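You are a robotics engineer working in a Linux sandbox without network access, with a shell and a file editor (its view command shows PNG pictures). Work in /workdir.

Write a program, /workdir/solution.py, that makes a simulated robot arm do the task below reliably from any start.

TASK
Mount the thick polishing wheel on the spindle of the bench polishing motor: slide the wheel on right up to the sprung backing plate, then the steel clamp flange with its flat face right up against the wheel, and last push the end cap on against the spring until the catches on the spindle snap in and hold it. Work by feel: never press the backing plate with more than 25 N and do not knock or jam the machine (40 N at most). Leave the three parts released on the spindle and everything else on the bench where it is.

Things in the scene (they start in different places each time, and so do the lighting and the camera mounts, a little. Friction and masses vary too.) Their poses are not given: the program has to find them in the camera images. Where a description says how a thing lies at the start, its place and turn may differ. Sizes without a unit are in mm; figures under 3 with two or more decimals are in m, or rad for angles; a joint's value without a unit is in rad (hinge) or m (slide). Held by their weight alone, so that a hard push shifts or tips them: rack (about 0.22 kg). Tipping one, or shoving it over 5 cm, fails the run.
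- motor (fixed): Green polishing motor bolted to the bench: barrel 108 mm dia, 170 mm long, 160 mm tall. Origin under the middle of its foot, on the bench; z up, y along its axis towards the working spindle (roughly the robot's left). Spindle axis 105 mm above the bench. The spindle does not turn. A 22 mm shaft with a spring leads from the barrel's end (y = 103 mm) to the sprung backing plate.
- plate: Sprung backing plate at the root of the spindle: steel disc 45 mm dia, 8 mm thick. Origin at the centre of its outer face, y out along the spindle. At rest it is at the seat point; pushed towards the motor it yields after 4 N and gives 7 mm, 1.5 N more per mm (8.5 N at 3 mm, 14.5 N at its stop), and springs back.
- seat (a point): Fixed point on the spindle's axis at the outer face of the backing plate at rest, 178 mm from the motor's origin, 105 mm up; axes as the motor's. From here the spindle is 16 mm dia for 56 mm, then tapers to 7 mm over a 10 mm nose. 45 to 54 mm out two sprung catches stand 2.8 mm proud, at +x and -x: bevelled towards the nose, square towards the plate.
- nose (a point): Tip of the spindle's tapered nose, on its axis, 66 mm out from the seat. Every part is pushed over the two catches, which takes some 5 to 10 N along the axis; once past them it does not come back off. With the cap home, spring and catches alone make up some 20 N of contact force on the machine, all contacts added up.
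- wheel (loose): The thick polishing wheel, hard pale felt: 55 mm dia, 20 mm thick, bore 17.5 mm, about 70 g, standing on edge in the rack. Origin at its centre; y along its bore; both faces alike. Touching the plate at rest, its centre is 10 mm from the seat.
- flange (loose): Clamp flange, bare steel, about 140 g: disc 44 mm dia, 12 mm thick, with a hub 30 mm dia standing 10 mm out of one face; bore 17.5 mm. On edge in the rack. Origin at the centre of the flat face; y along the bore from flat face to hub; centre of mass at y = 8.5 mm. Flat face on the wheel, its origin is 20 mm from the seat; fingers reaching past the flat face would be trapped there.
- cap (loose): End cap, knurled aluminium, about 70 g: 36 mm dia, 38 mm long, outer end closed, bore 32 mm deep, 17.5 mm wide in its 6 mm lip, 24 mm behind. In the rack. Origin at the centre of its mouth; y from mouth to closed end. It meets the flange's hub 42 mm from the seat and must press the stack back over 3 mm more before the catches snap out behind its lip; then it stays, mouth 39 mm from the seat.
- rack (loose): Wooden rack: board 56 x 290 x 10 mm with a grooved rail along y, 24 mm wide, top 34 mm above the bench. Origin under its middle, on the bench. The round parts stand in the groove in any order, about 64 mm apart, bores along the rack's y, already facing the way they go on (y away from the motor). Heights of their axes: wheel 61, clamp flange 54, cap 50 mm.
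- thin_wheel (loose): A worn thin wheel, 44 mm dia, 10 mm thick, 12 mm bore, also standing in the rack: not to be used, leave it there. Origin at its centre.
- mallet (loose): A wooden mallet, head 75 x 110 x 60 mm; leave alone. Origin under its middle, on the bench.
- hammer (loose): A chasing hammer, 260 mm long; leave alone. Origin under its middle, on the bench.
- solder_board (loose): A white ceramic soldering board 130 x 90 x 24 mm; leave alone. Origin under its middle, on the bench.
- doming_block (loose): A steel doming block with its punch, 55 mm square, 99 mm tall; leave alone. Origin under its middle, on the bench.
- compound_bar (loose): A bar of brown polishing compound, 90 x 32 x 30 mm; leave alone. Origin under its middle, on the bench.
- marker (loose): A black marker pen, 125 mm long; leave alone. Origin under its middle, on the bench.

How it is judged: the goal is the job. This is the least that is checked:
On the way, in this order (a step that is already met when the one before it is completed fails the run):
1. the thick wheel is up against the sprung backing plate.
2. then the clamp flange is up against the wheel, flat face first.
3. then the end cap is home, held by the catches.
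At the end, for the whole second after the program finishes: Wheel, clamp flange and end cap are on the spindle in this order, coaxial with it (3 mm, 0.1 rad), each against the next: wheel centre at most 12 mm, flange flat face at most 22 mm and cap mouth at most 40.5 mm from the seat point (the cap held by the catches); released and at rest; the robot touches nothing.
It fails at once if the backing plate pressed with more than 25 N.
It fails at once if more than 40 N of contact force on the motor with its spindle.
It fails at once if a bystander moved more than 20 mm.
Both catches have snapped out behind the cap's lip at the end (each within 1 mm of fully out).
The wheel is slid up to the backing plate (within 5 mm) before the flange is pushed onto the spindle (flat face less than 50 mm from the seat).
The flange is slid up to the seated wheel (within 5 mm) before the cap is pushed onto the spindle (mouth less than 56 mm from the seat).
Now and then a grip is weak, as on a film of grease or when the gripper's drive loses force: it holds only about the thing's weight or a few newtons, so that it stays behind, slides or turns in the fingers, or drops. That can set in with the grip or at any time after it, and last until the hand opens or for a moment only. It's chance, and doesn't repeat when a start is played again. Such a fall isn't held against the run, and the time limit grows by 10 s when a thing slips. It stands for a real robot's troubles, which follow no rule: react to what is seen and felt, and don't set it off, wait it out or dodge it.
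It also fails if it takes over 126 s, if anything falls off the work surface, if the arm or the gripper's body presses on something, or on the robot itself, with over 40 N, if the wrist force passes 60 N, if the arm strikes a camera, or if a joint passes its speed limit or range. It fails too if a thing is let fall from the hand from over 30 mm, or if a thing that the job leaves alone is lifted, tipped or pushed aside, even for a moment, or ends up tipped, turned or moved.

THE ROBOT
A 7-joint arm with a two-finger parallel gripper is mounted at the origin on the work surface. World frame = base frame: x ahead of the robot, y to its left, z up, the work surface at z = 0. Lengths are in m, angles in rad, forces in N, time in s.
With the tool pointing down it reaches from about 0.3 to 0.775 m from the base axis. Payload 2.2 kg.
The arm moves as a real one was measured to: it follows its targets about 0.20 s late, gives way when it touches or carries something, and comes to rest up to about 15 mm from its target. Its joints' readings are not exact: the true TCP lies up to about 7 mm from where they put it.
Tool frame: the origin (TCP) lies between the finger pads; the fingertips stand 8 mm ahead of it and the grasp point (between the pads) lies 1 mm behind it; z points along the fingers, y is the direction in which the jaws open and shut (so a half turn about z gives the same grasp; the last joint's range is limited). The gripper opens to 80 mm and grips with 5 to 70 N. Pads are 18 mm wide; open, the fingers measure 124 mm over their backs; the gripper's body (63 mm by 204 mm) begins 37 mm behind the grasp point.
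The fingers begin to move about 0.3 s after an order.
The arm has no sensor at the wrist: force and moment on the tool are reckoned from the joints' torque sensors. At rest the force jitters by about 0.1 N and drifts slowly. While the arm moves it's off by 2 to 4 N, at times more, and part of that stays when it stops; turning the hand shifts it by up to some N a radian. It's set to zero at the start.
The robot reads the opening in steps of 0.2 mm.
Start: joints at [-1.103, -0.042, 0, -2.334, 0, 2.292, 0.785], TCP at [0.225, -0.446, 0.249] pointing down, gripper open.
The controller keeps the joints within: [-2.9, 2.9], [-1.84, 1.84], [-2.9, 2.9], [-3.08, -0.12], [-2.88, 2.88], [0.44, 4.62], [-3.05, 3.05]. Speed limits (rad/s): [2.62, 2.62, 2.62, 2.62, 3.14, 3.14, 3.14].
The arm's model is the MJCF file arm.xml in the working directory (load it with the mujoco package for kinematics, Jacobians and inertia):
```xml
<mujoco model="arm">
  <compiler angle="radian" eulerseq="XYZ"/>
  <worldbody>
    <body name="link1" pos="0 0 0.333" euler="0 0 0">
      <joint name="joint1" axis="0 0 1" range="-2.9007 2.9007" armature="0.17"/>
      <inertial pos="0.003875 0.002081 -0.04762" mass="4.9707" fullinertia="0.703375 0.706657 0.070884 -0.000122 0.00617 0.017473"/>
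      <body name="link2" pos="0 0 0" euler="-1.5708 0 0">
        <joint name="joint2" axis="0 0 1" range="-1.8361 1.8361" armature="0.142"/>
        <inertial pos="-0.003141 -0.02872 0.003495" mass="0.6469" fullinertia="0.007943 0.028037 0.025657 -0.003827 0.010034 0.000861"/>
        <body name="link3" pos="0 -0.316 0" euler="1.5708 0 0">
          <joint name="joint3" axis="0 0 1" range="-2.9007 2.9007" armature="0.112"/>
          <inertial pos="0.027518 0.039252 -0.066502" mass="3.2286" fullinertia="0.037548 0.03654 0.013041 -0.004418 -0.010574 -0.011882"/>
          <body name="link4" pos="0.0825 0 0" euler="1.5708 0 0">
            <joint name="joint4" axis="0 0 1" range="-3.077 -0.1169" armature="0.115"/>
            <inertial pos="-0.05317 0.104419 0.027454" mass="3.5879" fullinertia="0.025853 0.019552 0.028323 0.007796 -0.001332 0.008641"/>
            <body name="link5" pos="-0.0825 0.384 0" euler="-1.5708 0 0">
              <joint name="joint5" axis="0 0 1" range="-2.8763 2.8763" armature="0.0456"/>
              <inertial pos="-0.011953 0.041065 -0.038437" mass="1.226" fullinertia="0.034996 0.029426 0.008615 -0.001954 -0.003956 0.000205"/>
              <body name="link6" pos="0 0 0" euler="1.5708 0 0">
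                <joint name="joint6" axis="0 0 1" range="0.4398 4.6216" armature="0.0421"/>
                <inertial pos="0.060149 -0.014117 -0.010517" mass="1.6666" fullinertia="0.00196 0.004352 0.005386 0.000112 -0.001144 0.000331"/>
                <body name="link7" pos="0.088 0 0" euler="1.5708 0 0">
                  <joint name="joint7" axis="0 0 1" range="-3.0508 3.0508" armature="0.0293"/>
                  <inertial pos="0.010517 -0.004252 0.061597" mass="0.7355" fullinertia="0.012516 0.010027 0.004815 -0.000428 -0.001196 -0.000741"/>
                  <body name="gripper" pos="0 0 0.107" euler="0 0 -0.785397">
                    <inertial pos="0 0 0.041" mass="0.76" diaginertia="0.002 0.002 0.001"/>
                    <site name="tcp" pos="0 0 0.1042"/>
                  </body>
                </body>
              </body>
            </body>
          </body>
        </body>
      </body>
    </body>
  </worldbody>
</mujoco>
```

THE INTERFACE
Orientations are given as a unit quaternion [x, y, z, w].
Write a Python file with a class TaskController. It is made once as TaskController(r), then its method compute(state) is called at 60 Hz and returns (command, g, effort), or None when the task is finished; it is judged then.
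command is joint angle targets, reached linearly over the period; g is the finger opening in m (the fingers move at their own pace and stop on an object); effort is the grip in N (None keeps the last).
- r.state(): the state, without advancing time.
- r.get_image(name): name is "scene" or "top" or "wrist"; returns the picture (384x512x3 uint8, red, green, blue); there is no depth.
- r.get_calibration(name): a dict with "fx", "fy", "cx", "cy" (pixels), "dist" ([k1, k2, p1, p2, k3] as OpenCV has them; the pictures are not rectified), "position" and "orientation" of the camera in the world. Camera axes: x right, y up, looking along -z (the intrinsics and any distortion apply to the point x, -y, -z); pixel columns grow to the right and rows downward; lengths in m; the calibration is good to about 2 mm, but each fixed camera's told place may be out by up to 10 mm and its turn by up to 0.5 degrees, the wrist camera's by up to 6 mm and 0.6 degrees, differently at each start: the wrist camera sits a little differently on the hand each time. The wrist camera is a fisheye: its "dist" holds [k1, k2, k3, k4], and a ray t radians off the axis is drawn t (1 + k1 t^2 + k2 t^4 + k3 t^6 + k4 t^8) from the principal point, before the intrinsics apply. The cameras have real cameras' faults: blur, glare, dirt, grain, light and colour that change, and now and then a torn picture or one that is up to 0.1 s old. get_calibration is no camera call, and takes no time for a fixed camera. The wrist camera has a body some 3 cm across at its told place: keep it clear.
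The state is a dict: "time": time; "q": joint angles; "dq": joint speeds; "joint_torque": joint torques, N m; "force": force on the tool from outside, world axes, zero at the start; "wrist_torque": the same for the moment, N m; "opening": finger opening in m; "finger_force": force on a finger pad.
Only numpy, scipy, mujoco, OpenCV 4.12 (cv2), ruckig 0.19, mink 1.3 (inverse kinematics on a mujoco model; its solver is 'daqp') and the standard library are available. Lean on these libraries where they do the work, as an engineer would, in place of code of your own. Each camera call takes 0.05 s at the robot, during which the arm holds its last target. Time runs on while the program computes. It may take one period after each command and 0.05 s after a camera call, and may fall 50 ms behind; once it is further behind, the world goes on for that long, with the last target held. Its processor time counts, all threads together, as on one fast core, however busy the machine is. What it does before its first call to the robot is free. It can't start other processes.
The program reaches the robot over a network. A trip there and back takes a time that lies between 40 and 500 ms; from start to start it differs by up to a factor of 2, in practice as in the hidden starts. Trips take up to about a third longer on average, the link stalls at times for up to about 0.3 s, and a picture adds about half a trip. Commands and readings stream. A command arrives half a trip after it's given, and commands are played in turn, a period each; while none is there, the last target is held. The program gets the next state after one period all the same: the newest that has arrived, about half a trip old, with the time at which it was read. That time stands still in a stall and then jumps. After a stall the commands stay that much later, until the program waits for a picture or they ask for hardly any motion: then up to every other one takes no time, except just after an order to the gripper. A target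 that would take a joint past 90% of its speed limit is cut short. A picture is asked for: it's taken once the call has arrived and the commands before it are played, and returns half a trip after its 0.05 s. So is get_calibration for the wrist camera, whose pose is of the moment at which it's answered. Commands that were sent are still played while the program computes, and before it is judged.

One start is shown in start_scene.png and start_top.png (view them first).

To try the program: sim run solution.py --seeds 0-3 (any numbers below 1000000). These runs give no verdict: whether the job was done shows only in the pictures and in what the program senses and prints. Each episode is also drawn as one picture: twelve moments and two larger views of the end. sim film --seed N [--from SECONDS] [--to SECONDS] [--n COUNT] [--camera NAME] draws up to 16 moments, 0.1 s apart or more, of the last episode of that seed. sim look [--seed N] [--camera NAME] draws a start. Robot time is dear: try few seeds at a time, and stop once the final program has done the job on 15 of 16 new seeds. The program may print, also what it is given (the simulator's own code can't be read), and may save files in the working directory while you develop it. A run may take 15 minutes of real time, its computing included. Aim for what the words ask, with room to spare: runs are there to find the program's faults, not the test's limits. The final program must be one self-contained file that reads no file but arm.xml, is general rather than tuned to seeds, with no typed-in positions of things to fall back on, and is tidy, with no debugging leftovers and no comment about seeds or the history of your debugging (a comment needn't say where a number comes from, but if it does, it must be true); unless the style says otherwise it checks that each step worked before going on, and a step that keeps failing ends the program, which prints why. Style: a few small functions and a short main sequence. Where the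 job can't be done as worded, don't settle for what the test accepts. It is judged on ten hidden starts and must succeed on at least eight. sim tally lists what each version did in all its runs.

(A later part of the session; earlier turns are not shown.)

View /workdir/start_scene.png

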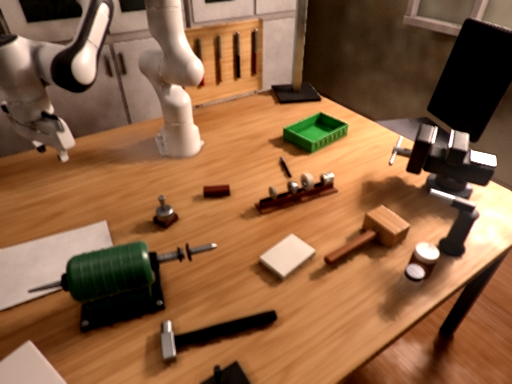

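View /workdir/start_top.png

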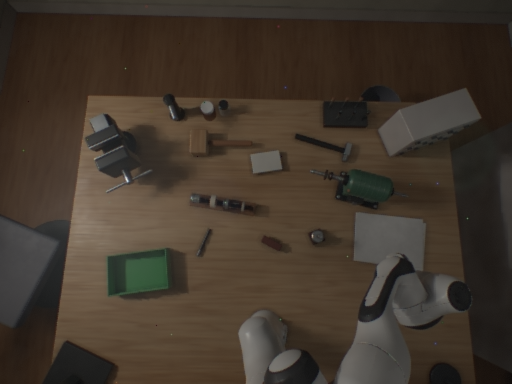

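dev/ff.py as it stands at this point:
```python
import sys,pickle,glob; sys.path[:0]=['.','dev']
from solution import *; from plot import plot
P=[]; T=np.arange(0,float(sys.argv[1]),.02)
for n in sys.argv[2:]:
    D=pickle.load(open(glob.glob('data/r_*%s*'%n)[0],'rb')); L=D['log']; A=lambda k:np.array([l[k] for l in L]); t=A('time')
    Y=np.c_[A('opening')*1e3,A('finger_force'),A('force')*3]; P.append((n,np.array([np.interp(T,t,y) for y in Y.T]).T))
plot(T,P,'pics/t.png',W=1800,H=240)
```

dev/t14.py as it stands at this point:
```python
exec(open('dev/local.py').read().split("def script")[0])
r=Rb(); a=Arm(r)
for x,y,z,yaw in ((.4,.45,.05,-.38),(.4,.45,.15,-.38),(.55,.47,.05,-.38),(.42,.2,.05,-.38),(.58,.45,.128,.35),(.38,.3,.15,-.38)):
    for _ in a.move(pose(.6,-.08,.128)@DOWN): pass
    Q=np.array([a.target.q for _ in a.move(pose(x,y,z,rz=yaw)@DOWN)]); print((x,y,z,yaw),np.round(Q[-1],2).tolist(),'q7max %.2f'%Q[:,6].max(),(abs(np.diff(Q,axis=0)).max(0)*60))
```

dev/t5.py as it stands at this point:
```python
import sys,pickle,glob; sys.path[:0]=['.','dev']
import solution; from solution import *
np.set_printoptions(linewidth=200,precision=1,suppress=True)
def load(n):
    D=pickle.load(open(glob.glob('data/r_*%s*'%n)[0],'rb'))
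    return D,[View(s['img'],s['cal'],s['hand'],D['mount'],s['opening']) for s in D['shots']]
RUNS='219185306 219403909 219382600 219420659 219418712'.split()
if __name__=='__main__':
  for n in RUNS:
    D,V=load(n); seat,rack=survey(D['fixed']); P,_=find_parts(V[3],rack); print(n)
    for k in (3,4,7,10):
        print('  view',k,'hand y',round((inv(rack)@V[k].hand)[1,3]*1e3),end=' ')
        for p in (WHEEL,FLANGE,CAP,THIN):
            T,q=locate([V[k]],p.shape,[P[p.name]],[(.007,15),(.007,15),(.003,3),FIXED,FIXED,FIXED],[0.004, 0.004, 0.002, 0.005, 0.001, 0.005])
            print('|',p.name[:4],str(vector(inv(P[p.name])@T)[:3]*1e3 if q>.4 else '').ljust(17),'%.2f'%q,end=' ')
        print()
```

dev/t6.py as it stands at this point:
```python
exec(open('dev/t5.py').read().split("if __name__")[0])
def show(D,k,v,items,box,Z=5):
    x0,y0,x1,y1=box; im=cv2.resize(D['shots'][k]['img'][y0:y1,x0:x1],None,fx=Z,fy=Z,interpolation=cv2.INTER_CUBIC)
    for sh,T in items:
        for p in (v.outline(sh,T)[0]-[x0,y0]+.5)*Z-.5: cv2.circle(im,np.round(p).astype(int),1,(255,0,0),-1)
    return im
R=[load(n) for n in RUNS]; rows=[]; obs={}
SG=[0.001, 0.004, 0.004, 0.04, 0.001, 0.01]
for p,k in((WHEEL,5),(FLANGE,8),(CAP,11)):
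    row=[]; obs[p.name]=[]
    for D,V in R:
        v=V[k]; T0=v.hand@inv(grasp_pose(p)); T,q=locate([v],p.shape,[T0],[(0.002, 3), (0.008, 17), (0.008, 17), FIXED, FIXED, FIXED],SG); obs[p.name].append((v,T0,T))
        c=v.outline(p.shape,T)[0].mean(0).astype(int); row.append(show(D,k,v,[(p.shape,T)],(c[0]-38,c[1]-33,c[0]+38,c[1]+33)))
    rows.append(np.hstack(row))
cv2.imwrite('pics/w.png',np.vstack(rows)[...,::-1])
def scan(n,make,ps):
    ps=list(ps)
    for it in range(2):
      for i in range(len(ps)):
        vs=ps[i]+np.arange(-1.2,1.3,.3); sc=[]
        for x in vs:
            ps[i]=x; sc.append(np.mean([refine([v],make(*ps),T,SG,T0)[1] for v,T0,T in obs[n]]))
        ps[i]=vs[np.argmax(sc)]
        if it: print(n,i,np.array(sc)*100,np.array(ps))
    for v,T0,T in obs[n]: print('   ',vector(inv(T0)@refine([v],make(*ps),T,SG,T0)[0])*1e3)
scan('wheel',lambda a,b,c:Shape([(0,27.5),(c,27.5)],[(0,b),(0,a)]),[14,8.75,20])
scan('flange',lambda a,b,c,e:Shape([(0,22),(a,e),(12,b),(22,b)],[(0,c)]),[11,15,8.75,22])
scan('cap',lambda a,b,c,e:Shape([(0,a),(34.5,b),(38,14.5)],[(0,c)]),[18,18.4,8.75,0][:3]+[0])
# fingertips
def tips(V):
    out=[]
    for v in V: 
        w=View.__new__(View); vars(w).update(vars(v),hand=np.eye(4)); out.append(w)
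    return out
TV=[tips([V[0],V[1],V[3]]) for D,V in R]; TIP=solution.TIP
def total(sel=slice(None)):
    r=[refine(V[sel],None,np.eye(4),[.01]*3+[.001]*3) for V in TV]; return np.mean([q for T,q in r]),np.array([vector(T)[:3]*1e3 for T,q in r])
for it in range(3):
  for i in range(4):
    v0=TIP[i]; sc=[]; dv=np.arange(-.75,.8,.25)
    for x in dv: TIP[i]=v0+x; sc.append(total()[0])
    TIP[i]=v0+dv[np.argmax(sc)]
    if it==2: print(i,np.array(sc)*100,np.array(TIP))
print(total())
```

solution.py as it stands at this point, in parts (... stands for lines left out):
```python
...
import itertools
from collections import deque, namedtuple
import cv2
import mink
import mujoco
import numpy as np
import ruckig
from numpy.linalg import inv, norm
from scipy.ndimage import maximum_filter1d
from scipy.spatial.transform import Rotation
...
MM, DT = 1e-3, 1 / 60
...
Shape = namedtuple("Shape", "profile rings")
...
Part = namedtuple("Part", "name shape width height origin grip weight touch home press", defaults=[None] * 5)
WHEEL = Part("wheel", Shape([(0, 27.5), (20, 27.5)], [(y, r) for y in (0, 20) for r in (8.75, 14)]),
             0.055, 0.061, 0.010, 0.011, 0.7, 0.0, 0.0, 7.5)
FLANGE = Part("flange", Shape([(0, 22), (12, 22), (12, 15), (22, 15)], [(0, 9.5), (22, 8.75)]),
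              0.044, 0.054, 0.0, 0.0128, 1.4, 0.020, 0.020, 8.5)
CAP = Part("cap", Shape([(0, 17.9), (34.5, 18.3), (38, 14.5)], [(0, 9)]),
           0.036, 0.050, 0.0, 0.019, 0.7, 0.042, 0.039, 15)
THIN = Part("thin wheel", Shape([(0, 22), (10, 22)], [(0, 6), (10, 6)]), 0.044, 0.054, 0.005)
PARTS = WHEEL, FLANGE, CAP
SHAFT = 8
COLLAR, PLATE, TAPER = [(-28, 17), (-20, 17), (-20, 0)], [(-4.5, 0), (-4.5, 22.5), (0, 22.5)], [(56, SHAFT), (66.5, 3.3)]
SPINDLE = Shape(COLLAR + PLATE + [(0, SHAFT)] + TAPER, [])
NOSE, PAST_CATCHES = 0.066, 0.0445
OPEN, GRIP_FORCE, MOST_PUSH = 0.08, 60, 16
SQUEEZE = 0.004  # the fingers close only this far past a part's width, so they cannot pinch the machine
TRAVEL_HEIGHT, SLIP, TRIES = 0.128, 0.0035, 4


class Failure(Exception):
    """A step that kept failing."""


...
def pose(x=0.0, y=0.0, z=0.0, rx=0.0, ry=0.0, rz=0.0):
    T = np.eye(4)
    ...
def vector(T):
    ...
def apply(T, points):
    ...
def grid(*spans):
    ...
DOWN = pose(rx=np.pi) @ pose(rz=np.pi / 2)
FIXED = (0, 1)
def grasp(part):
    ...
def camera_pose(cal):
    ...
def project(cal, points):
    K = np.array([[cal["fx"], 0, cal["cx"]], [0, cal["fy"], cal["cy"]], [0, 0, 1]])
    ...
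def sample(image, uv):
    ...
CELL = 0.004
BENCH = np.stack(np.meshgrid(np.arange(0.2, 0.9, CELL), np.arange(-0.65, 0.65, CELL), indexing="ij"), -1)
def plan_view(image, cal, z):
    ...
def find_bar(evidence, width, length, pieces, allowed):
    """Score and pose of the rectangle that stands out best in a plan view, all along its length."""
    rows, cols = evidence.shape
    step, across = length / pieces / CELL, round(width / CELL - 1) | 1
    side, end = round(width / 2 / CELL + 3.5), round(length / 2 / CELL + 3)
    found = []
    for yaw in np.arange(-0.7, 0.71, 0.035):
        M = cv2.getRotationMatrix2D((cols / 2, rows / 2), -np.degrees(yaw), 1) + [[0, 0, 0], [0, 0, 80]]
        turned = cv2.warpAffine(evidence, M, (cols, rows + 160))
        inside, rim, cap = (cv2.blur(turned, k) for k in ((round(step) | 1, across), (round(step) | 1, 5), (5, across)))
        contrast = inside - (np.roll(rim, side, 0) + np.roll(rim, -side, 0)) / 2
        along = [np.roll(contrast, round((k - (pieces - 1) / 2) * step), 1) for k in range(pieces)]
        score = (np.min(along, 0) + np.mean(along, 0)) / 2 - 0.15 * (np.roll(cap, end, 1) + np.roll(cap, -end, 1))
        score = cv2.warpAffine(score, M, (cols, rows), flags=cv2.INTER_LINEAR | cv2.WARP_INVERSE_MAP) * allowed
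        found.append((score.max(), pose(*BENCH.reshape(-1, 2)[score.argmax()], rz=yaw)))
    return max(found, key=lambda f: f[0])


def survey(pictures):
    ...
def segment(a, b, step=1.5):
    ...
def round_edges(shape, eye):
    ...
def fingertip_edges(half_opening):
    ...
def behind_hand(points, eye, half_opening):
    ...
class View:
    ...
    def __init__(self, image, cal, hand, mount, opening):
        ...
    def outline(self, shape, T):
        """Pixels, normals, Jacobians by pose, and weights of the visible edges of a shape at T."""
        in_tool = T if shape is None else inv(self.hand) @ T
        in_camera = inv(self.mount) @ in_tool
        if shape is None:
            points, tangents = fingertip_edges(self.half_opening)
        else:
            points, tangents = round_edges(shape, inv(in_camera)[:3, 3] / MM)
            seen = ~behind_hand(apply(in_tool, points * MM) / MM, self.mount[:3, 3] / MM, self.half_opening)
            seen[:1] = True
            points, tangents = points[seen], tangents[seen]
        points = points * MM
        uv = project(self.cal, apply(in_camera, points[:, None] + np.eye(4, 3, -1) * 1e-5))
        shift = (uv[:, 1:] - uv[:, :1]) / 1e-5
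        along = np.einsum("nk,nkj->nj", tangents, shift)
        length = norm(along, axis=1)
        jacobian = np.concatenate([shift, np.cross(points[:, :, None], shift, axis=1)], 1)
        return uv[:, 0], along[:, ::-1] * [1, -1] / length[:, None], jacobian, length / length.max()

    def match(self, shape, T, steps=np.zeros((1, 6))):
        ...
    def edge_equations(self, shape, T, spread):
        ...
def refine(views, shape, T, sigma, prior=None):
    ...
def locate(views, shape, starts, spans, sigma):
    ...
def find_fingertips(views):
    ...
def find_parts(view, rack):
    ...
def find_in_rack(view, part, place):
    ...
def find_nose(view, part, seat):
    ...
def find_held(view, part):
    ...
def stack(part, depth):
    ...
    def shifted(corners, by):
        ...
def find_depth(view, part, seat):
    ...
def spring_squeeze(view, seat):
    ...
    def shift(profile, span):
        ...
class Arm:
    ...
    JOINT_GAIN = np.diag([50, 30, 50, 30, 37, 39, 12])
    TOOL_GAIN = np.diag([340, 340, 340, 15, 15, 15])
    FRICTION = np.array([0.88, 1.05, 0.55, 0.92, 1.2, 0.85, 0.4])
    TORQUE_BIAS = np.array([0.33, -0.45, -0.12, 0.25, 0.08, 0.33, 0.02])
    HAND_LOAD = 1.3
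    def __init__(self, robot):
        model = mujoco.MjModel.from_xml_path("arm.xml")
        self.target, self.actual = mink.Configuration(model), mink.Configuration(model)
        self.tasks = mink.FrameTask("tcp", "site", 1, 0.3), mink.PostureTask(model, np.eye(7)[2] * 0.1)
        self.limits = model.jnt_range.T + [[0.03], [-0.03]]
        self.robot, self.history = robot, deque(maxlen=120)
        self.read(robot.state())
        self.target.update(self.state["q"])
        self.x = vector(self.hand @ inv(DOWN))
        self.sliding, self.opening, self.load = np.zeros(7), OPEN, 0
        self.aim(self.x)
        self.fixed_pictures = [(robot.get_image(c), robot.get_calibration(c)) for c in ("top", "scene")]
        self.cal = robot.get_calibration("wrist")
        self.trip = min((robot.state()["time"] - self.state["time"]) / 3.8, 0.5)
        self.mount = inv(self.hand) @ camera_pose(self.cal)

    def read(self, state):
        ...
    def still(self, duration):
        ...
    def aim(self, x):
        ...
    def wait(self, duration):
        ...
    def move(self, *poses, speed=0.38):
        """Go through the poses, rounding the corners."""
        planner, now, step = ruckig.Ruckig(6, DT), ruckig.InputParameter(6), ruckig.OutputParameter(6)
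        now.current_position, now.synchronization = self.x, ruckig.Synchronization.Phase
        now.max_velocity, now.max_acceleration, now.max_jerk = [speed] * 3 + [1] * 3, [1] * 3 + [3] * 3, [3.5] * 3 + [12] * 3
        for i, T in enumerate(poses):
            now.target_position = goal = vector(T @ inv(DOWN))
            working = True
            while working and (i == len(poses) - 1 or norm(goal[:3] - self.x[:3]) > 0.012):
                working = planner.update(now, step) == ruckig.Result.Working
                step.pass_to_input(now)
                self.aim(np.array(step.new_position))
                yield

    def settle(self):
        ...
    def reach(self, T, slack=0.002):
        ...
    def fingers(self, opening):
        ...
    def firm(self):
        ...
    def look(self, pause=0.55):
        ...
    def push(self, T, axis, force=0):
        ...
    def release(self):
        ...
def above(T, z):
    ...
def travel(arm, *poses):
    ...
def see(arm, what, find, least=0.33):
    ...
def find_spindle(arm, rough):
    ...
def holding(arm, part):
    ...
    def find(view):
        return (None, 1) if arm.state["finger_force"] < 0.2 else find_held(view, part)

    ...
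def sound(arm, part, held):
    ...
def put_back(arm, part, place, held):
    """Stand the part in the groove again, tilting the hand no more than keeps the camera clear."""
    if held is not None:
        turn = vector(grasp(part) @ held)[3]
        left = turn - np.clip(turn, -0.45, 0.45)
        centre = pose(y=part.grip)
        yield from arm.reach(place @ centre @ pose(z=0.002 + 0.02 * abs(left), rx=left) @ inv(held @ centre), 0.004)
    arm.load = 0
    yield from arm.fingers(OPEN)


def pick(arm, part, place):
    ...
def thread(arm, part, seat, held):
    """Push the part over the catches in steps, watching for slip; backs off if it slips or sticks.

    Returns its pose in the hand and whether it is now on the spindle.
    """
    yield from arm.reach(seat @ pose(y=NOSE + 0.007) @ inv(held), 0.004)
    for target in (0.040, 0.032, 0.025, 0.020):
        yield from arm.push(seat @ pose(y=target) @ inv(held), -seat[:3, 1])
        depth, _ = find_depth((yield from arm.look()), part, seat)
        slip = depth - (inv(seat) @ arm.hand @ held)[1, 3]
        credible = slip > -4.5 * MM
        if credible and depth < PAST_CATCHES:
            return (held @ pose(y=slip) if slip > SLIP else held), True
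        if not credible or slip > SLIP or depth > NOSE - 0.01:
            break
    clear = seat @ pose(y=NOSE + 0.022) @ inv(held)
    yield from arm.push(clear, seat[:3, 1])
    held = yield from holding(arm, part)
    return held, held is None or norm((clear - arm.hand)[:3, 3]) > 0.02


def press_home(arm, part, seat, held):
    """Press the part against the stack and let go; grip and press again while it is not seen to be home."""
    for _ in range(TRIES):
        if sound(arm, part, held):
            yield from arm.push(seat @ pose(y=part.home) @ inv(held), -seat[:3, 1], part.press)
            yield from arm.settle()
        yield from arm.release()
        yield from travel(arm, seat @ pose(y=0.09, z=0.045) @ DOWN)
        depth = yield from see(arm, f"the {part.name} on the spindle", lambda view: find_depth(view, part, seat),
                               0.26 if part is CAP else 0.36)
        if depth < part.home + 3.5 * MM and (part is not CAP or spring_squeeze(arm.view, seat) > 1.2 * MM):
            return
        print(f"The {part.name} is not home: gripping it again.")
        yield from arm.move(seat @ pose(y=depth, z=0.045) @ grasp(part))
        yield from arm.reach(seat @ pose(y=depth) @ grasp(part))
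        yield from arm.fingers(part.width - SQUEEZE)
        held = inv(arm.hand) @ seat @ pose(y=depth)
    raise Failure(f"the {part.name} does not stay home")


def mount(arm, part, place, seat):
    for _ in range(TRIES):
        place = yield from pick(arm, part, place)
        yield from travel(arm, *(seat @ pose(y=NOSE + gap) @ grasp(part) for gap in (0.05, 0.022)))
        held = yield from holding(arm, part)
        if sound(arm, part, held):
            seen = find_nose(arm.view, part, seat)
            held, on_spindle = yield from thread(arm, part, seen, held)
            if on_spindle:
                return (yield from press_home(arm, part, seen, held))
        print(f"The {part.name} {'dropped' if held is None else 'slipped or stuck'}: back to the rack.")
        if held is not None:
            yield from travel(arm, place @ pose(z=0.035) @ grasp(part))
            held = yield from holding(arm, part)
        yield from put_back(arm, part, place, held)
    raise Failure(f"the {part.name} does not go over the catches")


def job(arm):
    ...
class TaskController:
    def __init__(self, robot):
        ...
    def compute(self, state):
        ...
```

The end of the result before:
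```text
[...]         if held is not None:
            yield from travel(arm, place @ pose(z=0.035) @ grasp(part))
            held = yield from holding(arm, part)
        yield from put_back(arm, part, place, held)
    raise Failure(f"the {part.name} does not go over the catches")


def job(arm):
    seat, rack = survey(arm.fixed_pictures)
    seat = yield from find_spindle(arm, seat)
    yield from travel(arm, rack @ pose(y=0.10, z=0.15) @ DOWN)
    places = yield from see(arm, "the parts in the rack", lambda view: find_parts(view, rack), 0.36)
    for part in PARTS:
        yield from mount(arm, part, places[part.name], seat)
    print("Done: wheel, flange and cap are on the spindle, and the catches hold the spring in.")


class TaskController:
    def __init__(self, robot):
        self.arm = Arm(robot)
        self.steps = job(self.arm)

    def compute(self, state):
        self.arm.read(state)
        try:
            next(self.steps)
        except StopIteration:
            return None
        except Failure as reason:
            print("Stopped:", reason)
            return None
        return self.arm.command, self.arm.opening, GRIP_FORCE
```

```bash
cd /workdir; python dev/ff.py 90 222309042 222527779 222539477 222555605 222572089; cat > dev/t15.py <<'E'
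exec(open('dev/t5.py').read().split("if __name__")[0])
from multiprocessing import Pool
def one(n):
    D,V=load(n); seat,rack=survey(D['fixed']); spans = [(0.054, 55), (0.036, 25), (0.008, 3), FIXED, FIXED, (0.18, 7)]; sigma = [0.03, 0.03, 0.006, 0.008, 0.001, 0.15]
    seat,q=locate(V[2:3],SPINDLE,[seat],spans,sigma); seat,q2=refine(V[2:4],SPINDLE,seat,sigma); out=[]
    P0,_=find_parts(V[4],rack); P1,_=find_parts(V[4],pose(z=seat[2,3]-.105)@rack)
    for p in PARTS:
        hov=[v for v in V[5:] if v.half_opening>39 and norm((inv(P0[p.name]@pose(z=.048)@grasp(p))@v.hand)[:3,3])<.012][0]
        a,b=(find_in_rack(hov,p,P[p.name])[0] for P in(P0,P1)); fr=refine([hov],p.shape,a,[.02,.02,.02,.005,.001,.005])[0]
        W=[v for v in V[5:] if abs(v.half_opening*2-p.width*1e3+1.5)<1.2 and v.hand[2,3]>.09]; rd=W[0]; on=W[2]
        h=find_held(rd,p)[0]; hf=inv(rd.hand)@refine([rd],p.shape,rd.hand@h,[.001,.01,.01,.005,.001,.005])[0]; S=find_nose(rd,p,seat)
        out.append(np.r_[seat[2,3]-.105,a[2,3]-p.height,b[2,3]-p.height,fr[2,3]-p.height,vector(grasp(p)@h)[1:3],vector(grasp(p)@hf)[1:3],(inv(S)@on.hand@h)[2,3],(inv(S)@on.hand@hf)[2,3],(inv(seat)@S)[2,3]]*1e3)
    return out
R=np.array(Pool(4).map(one,'222309042 222290986 222280521 222294355 222527779 222539477 222555605 222572089'.split()))
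print('seatdz hover hover+ hoverfree | held y z | free y z | resid resid_free nose')
for i,p in enumerate(PARTS): print(p.name); print(R[:,i]); print('median',np.median(R[:,i],0))
E
OMP_NUM_THREADS=1 python dev/t15.py
```

View /workdir/pics/t.png

```text
seatdz hover hover+ hoverfree | held y z | free y z | resid resid_free nose
wheel
[[ 6.4  0.8  1.   0.9  1.4  0.3  1.7 -0.  -1.2 -1.5 -1.6]
 [ 2.3 -0.8 -0.6 -0.6  0.7  1.   0.6  1.2 -1.2 -1.   0.3]
 [ 4.8 -0.   0.3  0.3  0.3 -0.5  0.7 -1.  -1.2 -1.7 -0.6]
 [ 3.4  0.9  1.1  1.1  0.8  1.6  0.4  2.1 -1.  -0.6  0. ]
 [ 4.8  0.4  0.6  0.6  1.2  1.2  1.2  1.4 -1.5 -1.4 -0.3]
 [ 1.7 -0.1  0.   1.5  0.7  1.5  0.5  1.7 -0.9 -0.7  0.8]
 [ 4.7  0.4  0.5  0.3  1.2  1.9  1.   2.1 -1.2 -1.  -1. ]
 [ 3.7  0.4  0.6  0.4  2.4  1.5  2.6  1.4 -1.4 -1.5  0.2]]
median [ 4.2  0.4  0.5  0.5  1.   1.3  0.8  1.4 -1.2 -1.2 -0.1]
flange
[[ 6.4  0.9  2.2  1.5  1.1  0.8  1.2  0.7 -2.1 -2.1 -0.5]
 [ 2.3 -1.2  0.6  0.5  0.1  2.1 -0.5  2.8 -1.9 -1.3  0.7]
 [ 4.8  1.6  2.7  1.5  1.1  1.1  1.   1.4 -2.  -1.7 -0.1]
 [ 3.4  1.   1.6  2.9  0.7  1.8  0.3  2.3 -1.4 -0.9  0.2]
 [ 4.8  0.3  1.7  1.8  1.1  1.6  1.   1.7 -2.2 -2.1  0.4]
 [ 1.7  0.5  0.8  0.7 -0.  -0.9  0.3 -1.3  0.8  0.4  0.8]
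 [ 4.7  0.8  1.6  1.7  0.3  0.7  0.3  0.8 -1.5 -1.4 -0.1]
 [ 3.7  1.8  2.6  2.6  1.8  1.2  2.   1.1 -0.8 -0.9  0.3]]
median [ 4.2  0.9  1.6  1.6  0.9  1.2  0.7  1.2 -1.7 -1.3  0.2]
cap
[[ 6.4  1.9  2.8 -0.2  0.8 -0.2  1.4 -0.9 -2.4 -3.2 -0.2]
 [ 2.3 -0.3 -0.1 -0.9  1.4  0.7  1.5  0.6 -1.8 -1.9  0.5]
 [ 4.8 -0.7  2.2 -1.3  1.6  1.5  0.9  2.7 -3.5 -2.3  0.2]
 [ 3.4  1.8  2.1  2.2  1.4  1.2  1.3  1.6 -1.1 -0.8  0.6]
 [ 4.8 -0.4 -0.1 -0.4  1.2  1.2  1.1  1.5 -2.9 -2.6  0.3]
 [ 1.7  0.1  0.3 -0.7  1.4  1.3  1.2  1.8 -1.3 -0.9  0.6]
 [ 4.7  0.5  0.9  0.4  0.9  1.5  0.2  2.6 -2.1 -1.   0.1]
 [ 3.7 -0.1  0.2  1.   2.4  2.2  2.1  2.7 -2.1 -1.5  0.4]]
median [ 4.2 -0.   0.6 -0.3  1.4  1.3  1.2  1.7 -2.1 -1.7  0.3]
```

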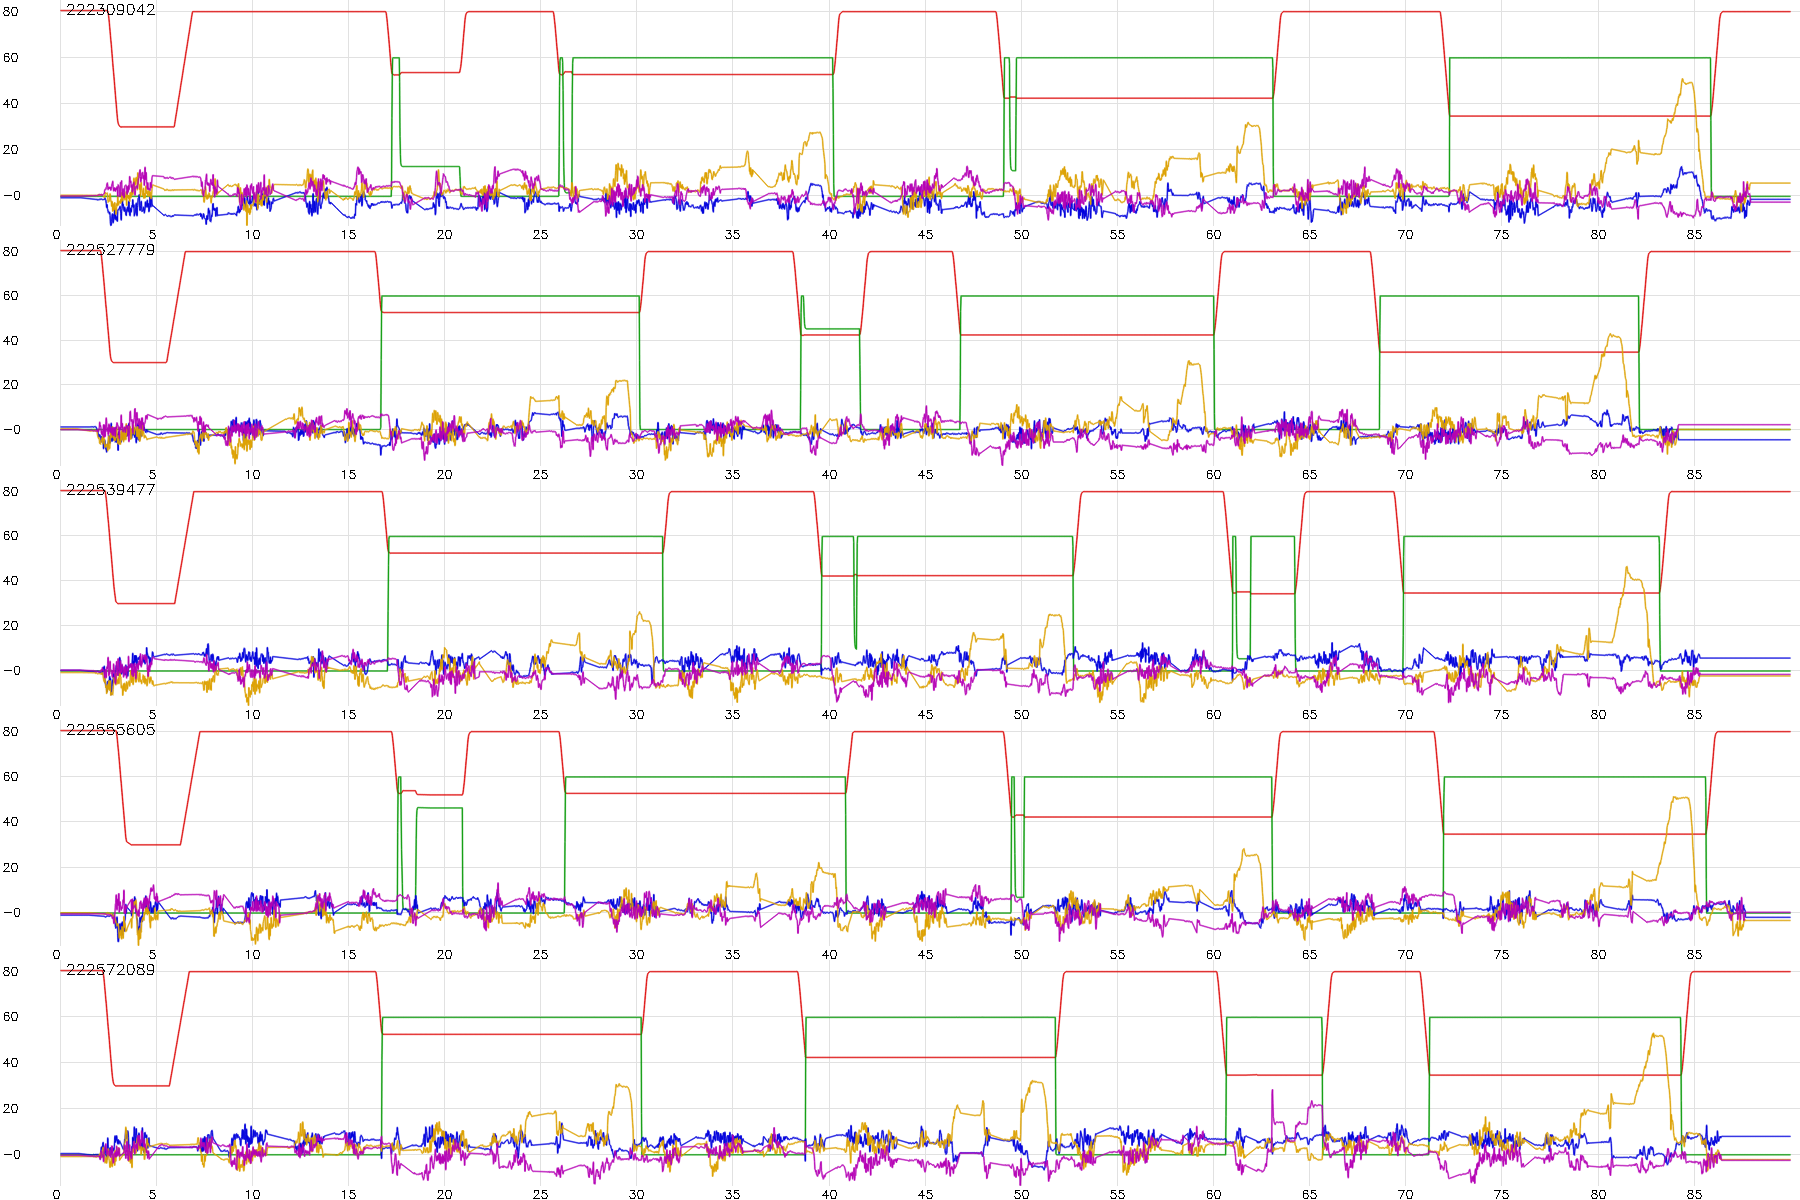

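```bash
cd /workdir; cat > dev/t16.py <<'E'
src=open('dev/t6.py').read(); exec(src[:src.index("R=[load")])
D,V=load('222572089'); ims=[]
for k,s in enumerate(D['shots']):
    if 56<s['t']<73:
        v=V[k]; items=[]
        if v.half_opening<20:
            h,q=find_held(v,CAP); print(k,s['t'],vector(grasp(CAP)@h)*1e3,q); items=[(CAP.shape,v.hand@h)]
        ims.append(show(D,k,v,items,(225,180,315,275),Z=5))
cv2.imwrite('pics/w.png',np.hstack(ims)[...,::-1])
for l in D['log']:
    if 60.5<l['time']<66 and int(l['time']*60)%15==0: print('%.2f'%l['time'],l['x']*1e3,l['hand'][:3,3]*1e3,l['finger_force'].__round__(1),l['opening'].__round__(4),l['force'])
E
OMP_NUM_THREADS=1 python dev/t16.py; grep -A24 "seed 107: ran" dev/last.txt | tail -9
```

View /workdir/pics/w.png

```text
18 61.6417 [ 0.2  2.2  1.3 -8.5  0.  -0.9] 0.6043245411321727
20 72.2 [-0.1  2.4  2.1 -9.7 -0.  -0. ] 0.6039919024156619
60.51 [496.5 408.4  49.8  -1.1  -0.2 293.6] [496.3 406.5  49.9] 0.0 0.0469 [2.3 1.7 1.6]
60.75 [496.5 408.4  50.8  -1.1  -0.2 293.6] [496.4 406.5  49.9] 60.0 0.0348 [1.8 1.5 1.6]
61.00 [496.5 408.4  61.   -1.1  -0.2 293.6] [496.4 406.5  49.9] 60.0 0.0348 [1.9 1.4 1.3]
61.26 [496.5 408.4  61.8  -1.1  -0.2 293.6] [497.  407.7  53.3] 60.0 0.0348 [ 2.3  0.4 -2.3]
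61.50 [496.5 408.4  61.8  -1.1  -0.2 293.6] [497.6 409.9  62.7] 60.0 0.0348 [ 0.9  0.2 -2.6]
62.25 [496.5 408.4  61.8  -1.   -0.2 293.7] [497.2 409.6  64.1] 60.0 0.0348 [ 1.6  1.2 -2.1]
62.50 [496.9 406.6  52.6   6.7   1.  294.9] [497.2 409.6  64.1] 60.0 0.0348 [ 2.1  1.1 -2.5]
62.76 [496.9 406.2  50.7   8.4   1.2 295.2] [497.1 408.   63.1] 60.0 0.0348 [ 1.1  1.7 -0.4]
63.00 [496.9 406.2  50.7   8.4   1.2 295.2] [497.5 403.3  55.1] 60.0 0.0348 [2.4 1.9 1.7]
63.25 [496.9 406.2  50.7   8.4   1.2 295.2] [497.9 403.3  54.5] 60.0 0.0348 [1.7 0.8 4.7]
63.50 [496.9 406.2  50.7   8.4   1.2 295.2] [497.9 403.3  54.5] 60.0 0.0348 [1.7 1.  4.7]
63.75 [496.9 406.2  50.7   8.4   1.2 295.2] [497.8 403.9  54.7] 60.0 0.0348 [2.5 1.9 2.6]
64.00 [496.5 407.7  47.9   8.4   1.2 295.2] [497.6 404.2  54.7] 60.0 0.0348 [2.3 1.8 1.9]
64.25 [496.5 407.7  47.9   8.4   1.2 295.2] [497.5 404.3  54.6] 60.0 0.0348 [2.4 1.4 4. ]
64.51 [496.2 408.4  45.2   8.4   1.2 295.2] [497.3 405.2  54.5] 60.0 0.0348 [2.2 0.8 4.5]
64.75 [496.2 408.4  45.2   8.4   1.2 295.2] [497.3 405.2  54.5] 60.0 0.0348 [2.5 0.9 4.5]
65.01 [496.2 408.4  45.2   8.4   1.2 295.2] [497.2 405.5  54.4] 60.0 0.0348 [ 2.3 -0.7  7. ]
65.51 [496.2 408.4  45.2   8.4   1.2 295.2] [497.1 406.   54.3] 60.0 0.0348 [ 2.9 -0.8  7.3]
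65.75 [496.2 408.4  45.2   8.4   1.2 295.2] [496.5 406.   52.2] 0.0 0.0433 [3.6 1.7 1.3]
65.76 [496.2 408.4  45.2   8.4   1.2 295.2] [496.4 406.   52. ] 0.0 0.0442 [3.7 1.8 1.8]
      [48.3] find_depth 0.41 depth 33.6 hand [-0.4 30.4 -2.1] F [ 2.7  3.2 -2. ]
      [53.8] find_depth 0.57 depth 20.3 hand [ 2.3 82.8 46.6] F [ 3.1  2.2 -0.9]
      [57.3] find_in_rack cap 0.54 [-0.   0.7  1.6]
      [61.6] find_held 0.60 [ 0.2  2.2  1.3 -8.5] ff 60
    The grip on the cap failed on lifting: gripping it again.
      [68.0] find_in_rack cap 0.56 [ 0.4 -1.5 -0.2]
      [72.2] find_held 0.60 [-0.1  2.4  2.1 -9.7] ff 60
      [76.2] find_held 0.64 [-0.   2.4  2.2 -9.9] ff 60
      [76.2] nose [-0.3  0.8  0.4]
```

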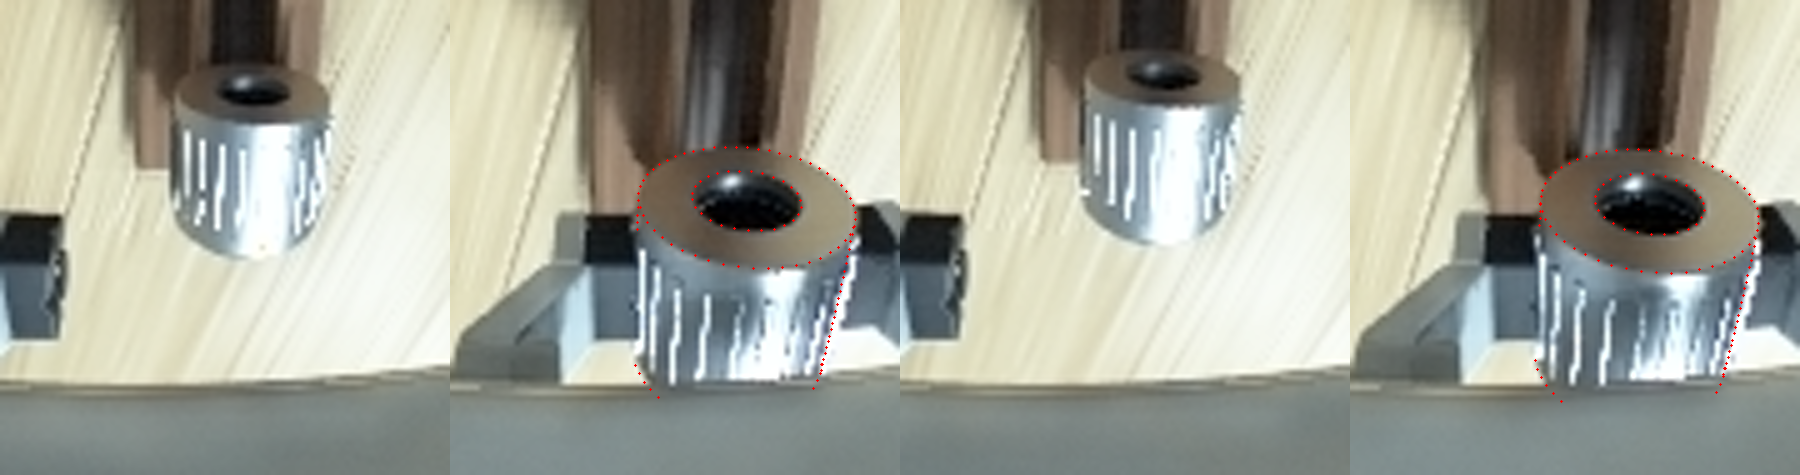

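```bash
cd /workdir; python - <<'E'
s=open('solution.py').read()
def rep(a,b):
    global s
    assert s.count(a)==1,a; s=s.replace(a,b)
rep('''        yield from arm.reach(place @ centre @ pose(z=0.002 + 0.02 * abs(left), rx=left) @ inv(held @ centre), 0.004)
''','''        yield from arm.move(place @ centre @ pose(z=0.002 + 0.02 * abs(left), rx=left) @ inv(held @ centre), speed=0.05)
        yield from arm.settle()
''')
rep("seat @ pose(y=NOSE + 0.007) @ inv(held), 0.004)","seat @ pose(y=NOSE + 0.007, z=-AIM_LOW) @ inv(held), 0.004)")
rep("TRAVEL_HEIGHT, SLIP","AIM_LOW = 0.0015  # the spindle lies about this much lower, against a held part, than the wrist camera reads\nTRAVEL_HEIGHT, SLIP")
rep("COLLAR, PLATE, TAPER = [(-28, 17), (-20, 17), (-20, 0)], [(-4.5, 0), (-4.5, 22.5), (0, 22.5)], [(56, SHAFT), (66.5, 3.3)]","COLLAR = [(-28, 17), (-20, 17), (-20, 0)]\nPLATE = [(-4.5, 0), (-4.5, 22.5), (0, 22.5)]\nTAPER = [(56, SHAFT), (66.5, 3.3)]")
rep('''        inside, rim, cap = (cv2.blur(turned, k) for k in ((round(step) | 1, across), (round(step) | 1, 5), (5, across)))''','''        inside, rim, tip = (cv2.blur(turned, size) for size in ((piece, across), (piece, 5), (5, across)))''')
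rep("(np.roll(cap, end, 1) + np.roll(cap, -end, 1))","(np.roll(tip, end, 1) + np.roll(tip, -end, 1))")
rep("    step, across = length / pieces / CELL, round(width / CELL - 1) | 1\n","    step = length / pieces / CELL\n    piece, across = round(step) | 1, round(width / CELL - 1) | 1\n")
rep("        now.max_velocity, now.max_acceleration, now.max_jerk = [speed] * 3 + [1] * 3, [1] * 3 + [3] * 3, [3.5] * 3 + [12] * 3\n","        now.max_velocity, now.max_acceleration, now.max_jerk = np.repeat([[speed, 1], [1, 3], [3.5, 12]], 3, axis=1)\n")
rep('''        self.trip = min((robot.state()["time"] - self.state["time"]) / 3.8, 0.5)''','''        self.trip = min((robot.state()["time"] - self.state["time"]) / 3.8, 0.5)  # those calls take about 3.8 trips''')
rep("            seen[:1] = True\n","            seen[:1] = True  # never an empty outline\n")
rep('''1.2 * MM):
            return
''','''1.2 * MM):
            print(f"The {part.name} is home, seen {depth / MM:.1f} mm from the seat.")
            return
''')
rep('''def mount(arm, part, place, seat):
''','''def mount(arm, part, place, seat):
    """Fetch one part and mount it; a grip that fails on the way is renewed at the rack."""
''')
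rep('''        return (None, 1) if arm.state["finger_force"] < 0.2 else find_held(view, part)''','''        return (None, 1) if arm.state["finger_force"] < 0.2 else find_held(view, part)''')
open('solution.py','w').write(s)
E
awk 'length>120{print FILENAME": "FNR}' solution.py; wc -l solution.py; OMP_NUM_THREADS=1 python dev/t14.py | head -1; time sim run solution.py --seeds 200-207 | tee dev/final1.txt
```

```text
673 solution.py
(0.4, 0.45, 0.05, -0.38) [1.83, 1.08, -1.08, -1.91, 1.2, 2.16, 2.9] q7max 2.90 [1.8 1.2 1.  0.6 1.3 0.9 0.9]
seed 200: ran (85.24 s, 5.36 s of it while the program computed)
  peaks (forces smoothed over 0.04 s; joint_speed as a share of its limit): {'wrist_N': 14.39, 'joint_speed': 0.51}
  printed:
    The wheel is home, seen 1.7 mm from the seat.
    The flange is home, seen 20.3 mm from the seat.
    The grip on the cap failed on lifting: gripping it again.
    The cap is home, seen 39.5 mm from the seat.
    Done: wheel, flange and cap are on the spindle, and the catches hold the spring in.
seed 201: ran (76.16 s, 5.25 s of it while the program computed)
  peaks (forces smoothed over 0.04 s; joint_speed as a share of its limit): {'wrist_N': 15.13, 'joint_speed': 0.61}
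  printed:
    The wheel is home, seen 1.0 mm from the seat.
    The flange is home, seen 20.3 mm from the seat.
    The cap is home, seen 39.5 mm from the seat.
    Done: wheel, flange and cap are on the spindle, and the catches hold the spring in.
seed 202: ran (77.78 s, 5.24 s of it while the program computed)
  peaks (forces smoothed over 0.04 s; joint_speed as a share of its limit): {'wrist_N': 14.54, 'joint_speed': 0.49}
  printed:
    The wheel is home, seen 1.0 mm from the seat.
    The flange is home, seen 20.3 mm from the seat.
    The cap is home, seen 39.5 mm from the seat.
    Done: wheel, flange and cap are on the spindle, and the catches hold the spring in.
seed 203: ran (83.28 s, 4.97 s of it while the program computed)
  peaks (forces smoothed over 0.04 s; joint_speed as a share of its limit): {'wrist_N': 13.0, 'joint_speed': 0.5}
  printed:
    The wheel is home, seen 2.4 mm from the seat.
    The flange is home, seen 21.0 mm from the seat.
    The cap is home, seen 39.5 mm from the seat.
    Done: wheel, flange and cap are on the spindle, and the catches hold the spring in.
seed 204: ran (75.13 s, 5.4 s of it while the program computed)
  peaks (forces smoothed over 0.04 s; joint_speed as a share of its limit): {'wrist_N': 14.17, 'joint_speed': 0.64}
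  printed:
    The wheel is home, seen 1.0 mm from the seat.
    The flange is home, seen 20.3 mm from the seat.
    The cap is home, seen 40.2 mm from the seat.
    Done: wheel, flange and cap are on the spindle, and the catches hold the spring in.
seed 205: ran (89.53 s, 5.67 s of it while the program computed)
  peaks (forces smoothed over 0.04 s; joint_speed as a share of its limit): {'wrist_N': 13.91, 'joint_speed': 0.58}
  printed:
    The wheel is home, seen 1.7 mm from the seat.
    The flange is home, seen 20.3 mm from the seat.
    The grip on the cap failed on lifting: gripping it again.
    The cap is home, seen 39.5 mm from the seat.
    Done: wheel, flange and cap are on the spindle, and the catches hold the spring in.
seed 206: ran (75.82 s, 5.51 s of it while the program computed)
  peaks (forces smoothed over 0.04 s; joint_speed as a share of its limit): {'wrist_N': 14.61, 'joint_speed': 0.52}
  printed:
    The wheel is home, seen 1.7 mm from the seat.
    The flange is home, seen 20.3 mm from the seat.
    The cap is home, seen 39.5 mm from the seat.
    Done: wheel, flange and cap are on the spindle, and the catches hold the spring in.
seed 207: ran (77.62 s, 4.97 s of it while the program computed)
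  peaks (forces smoothed over 0.04 s; joint_speed as a share of its limit): {'wrist_N': 15.1, 'joint_speed': 0.6}
  printed:
    The wheel is home, seen 1.7 mm from the seat.
    The flange is home, seen 20.3 mm from the seat.
    The cap is home, seen 39.5 mm from the seat.
    Done: wheel, flange and cap are on the spindle, and the catches hold the spring in.
seed 200 drawn, picture: /workdir/pics/film_58_200.png
seed 201 drawn, picture: /workdir/pics/film_58_201.png
seed 202 drawn, picture: /workdir/pics/film_58_202.png
seed 203 drawn, picture: /workdir/pics/film_58_203.png
seed 204 drawn, picture: /workdir/pics/film_58_204.png
seed 205 drawn, picture: /workdir/pics/film_58_205.png
seed 206 drawn, picture: /workdir/pics/film_58_206.png
seed 207 drawn, picture: /workdir/pics/film_58_207.png
8 run

real	8m56.552s
user	0m0.053s
sys	0m0.010s
```

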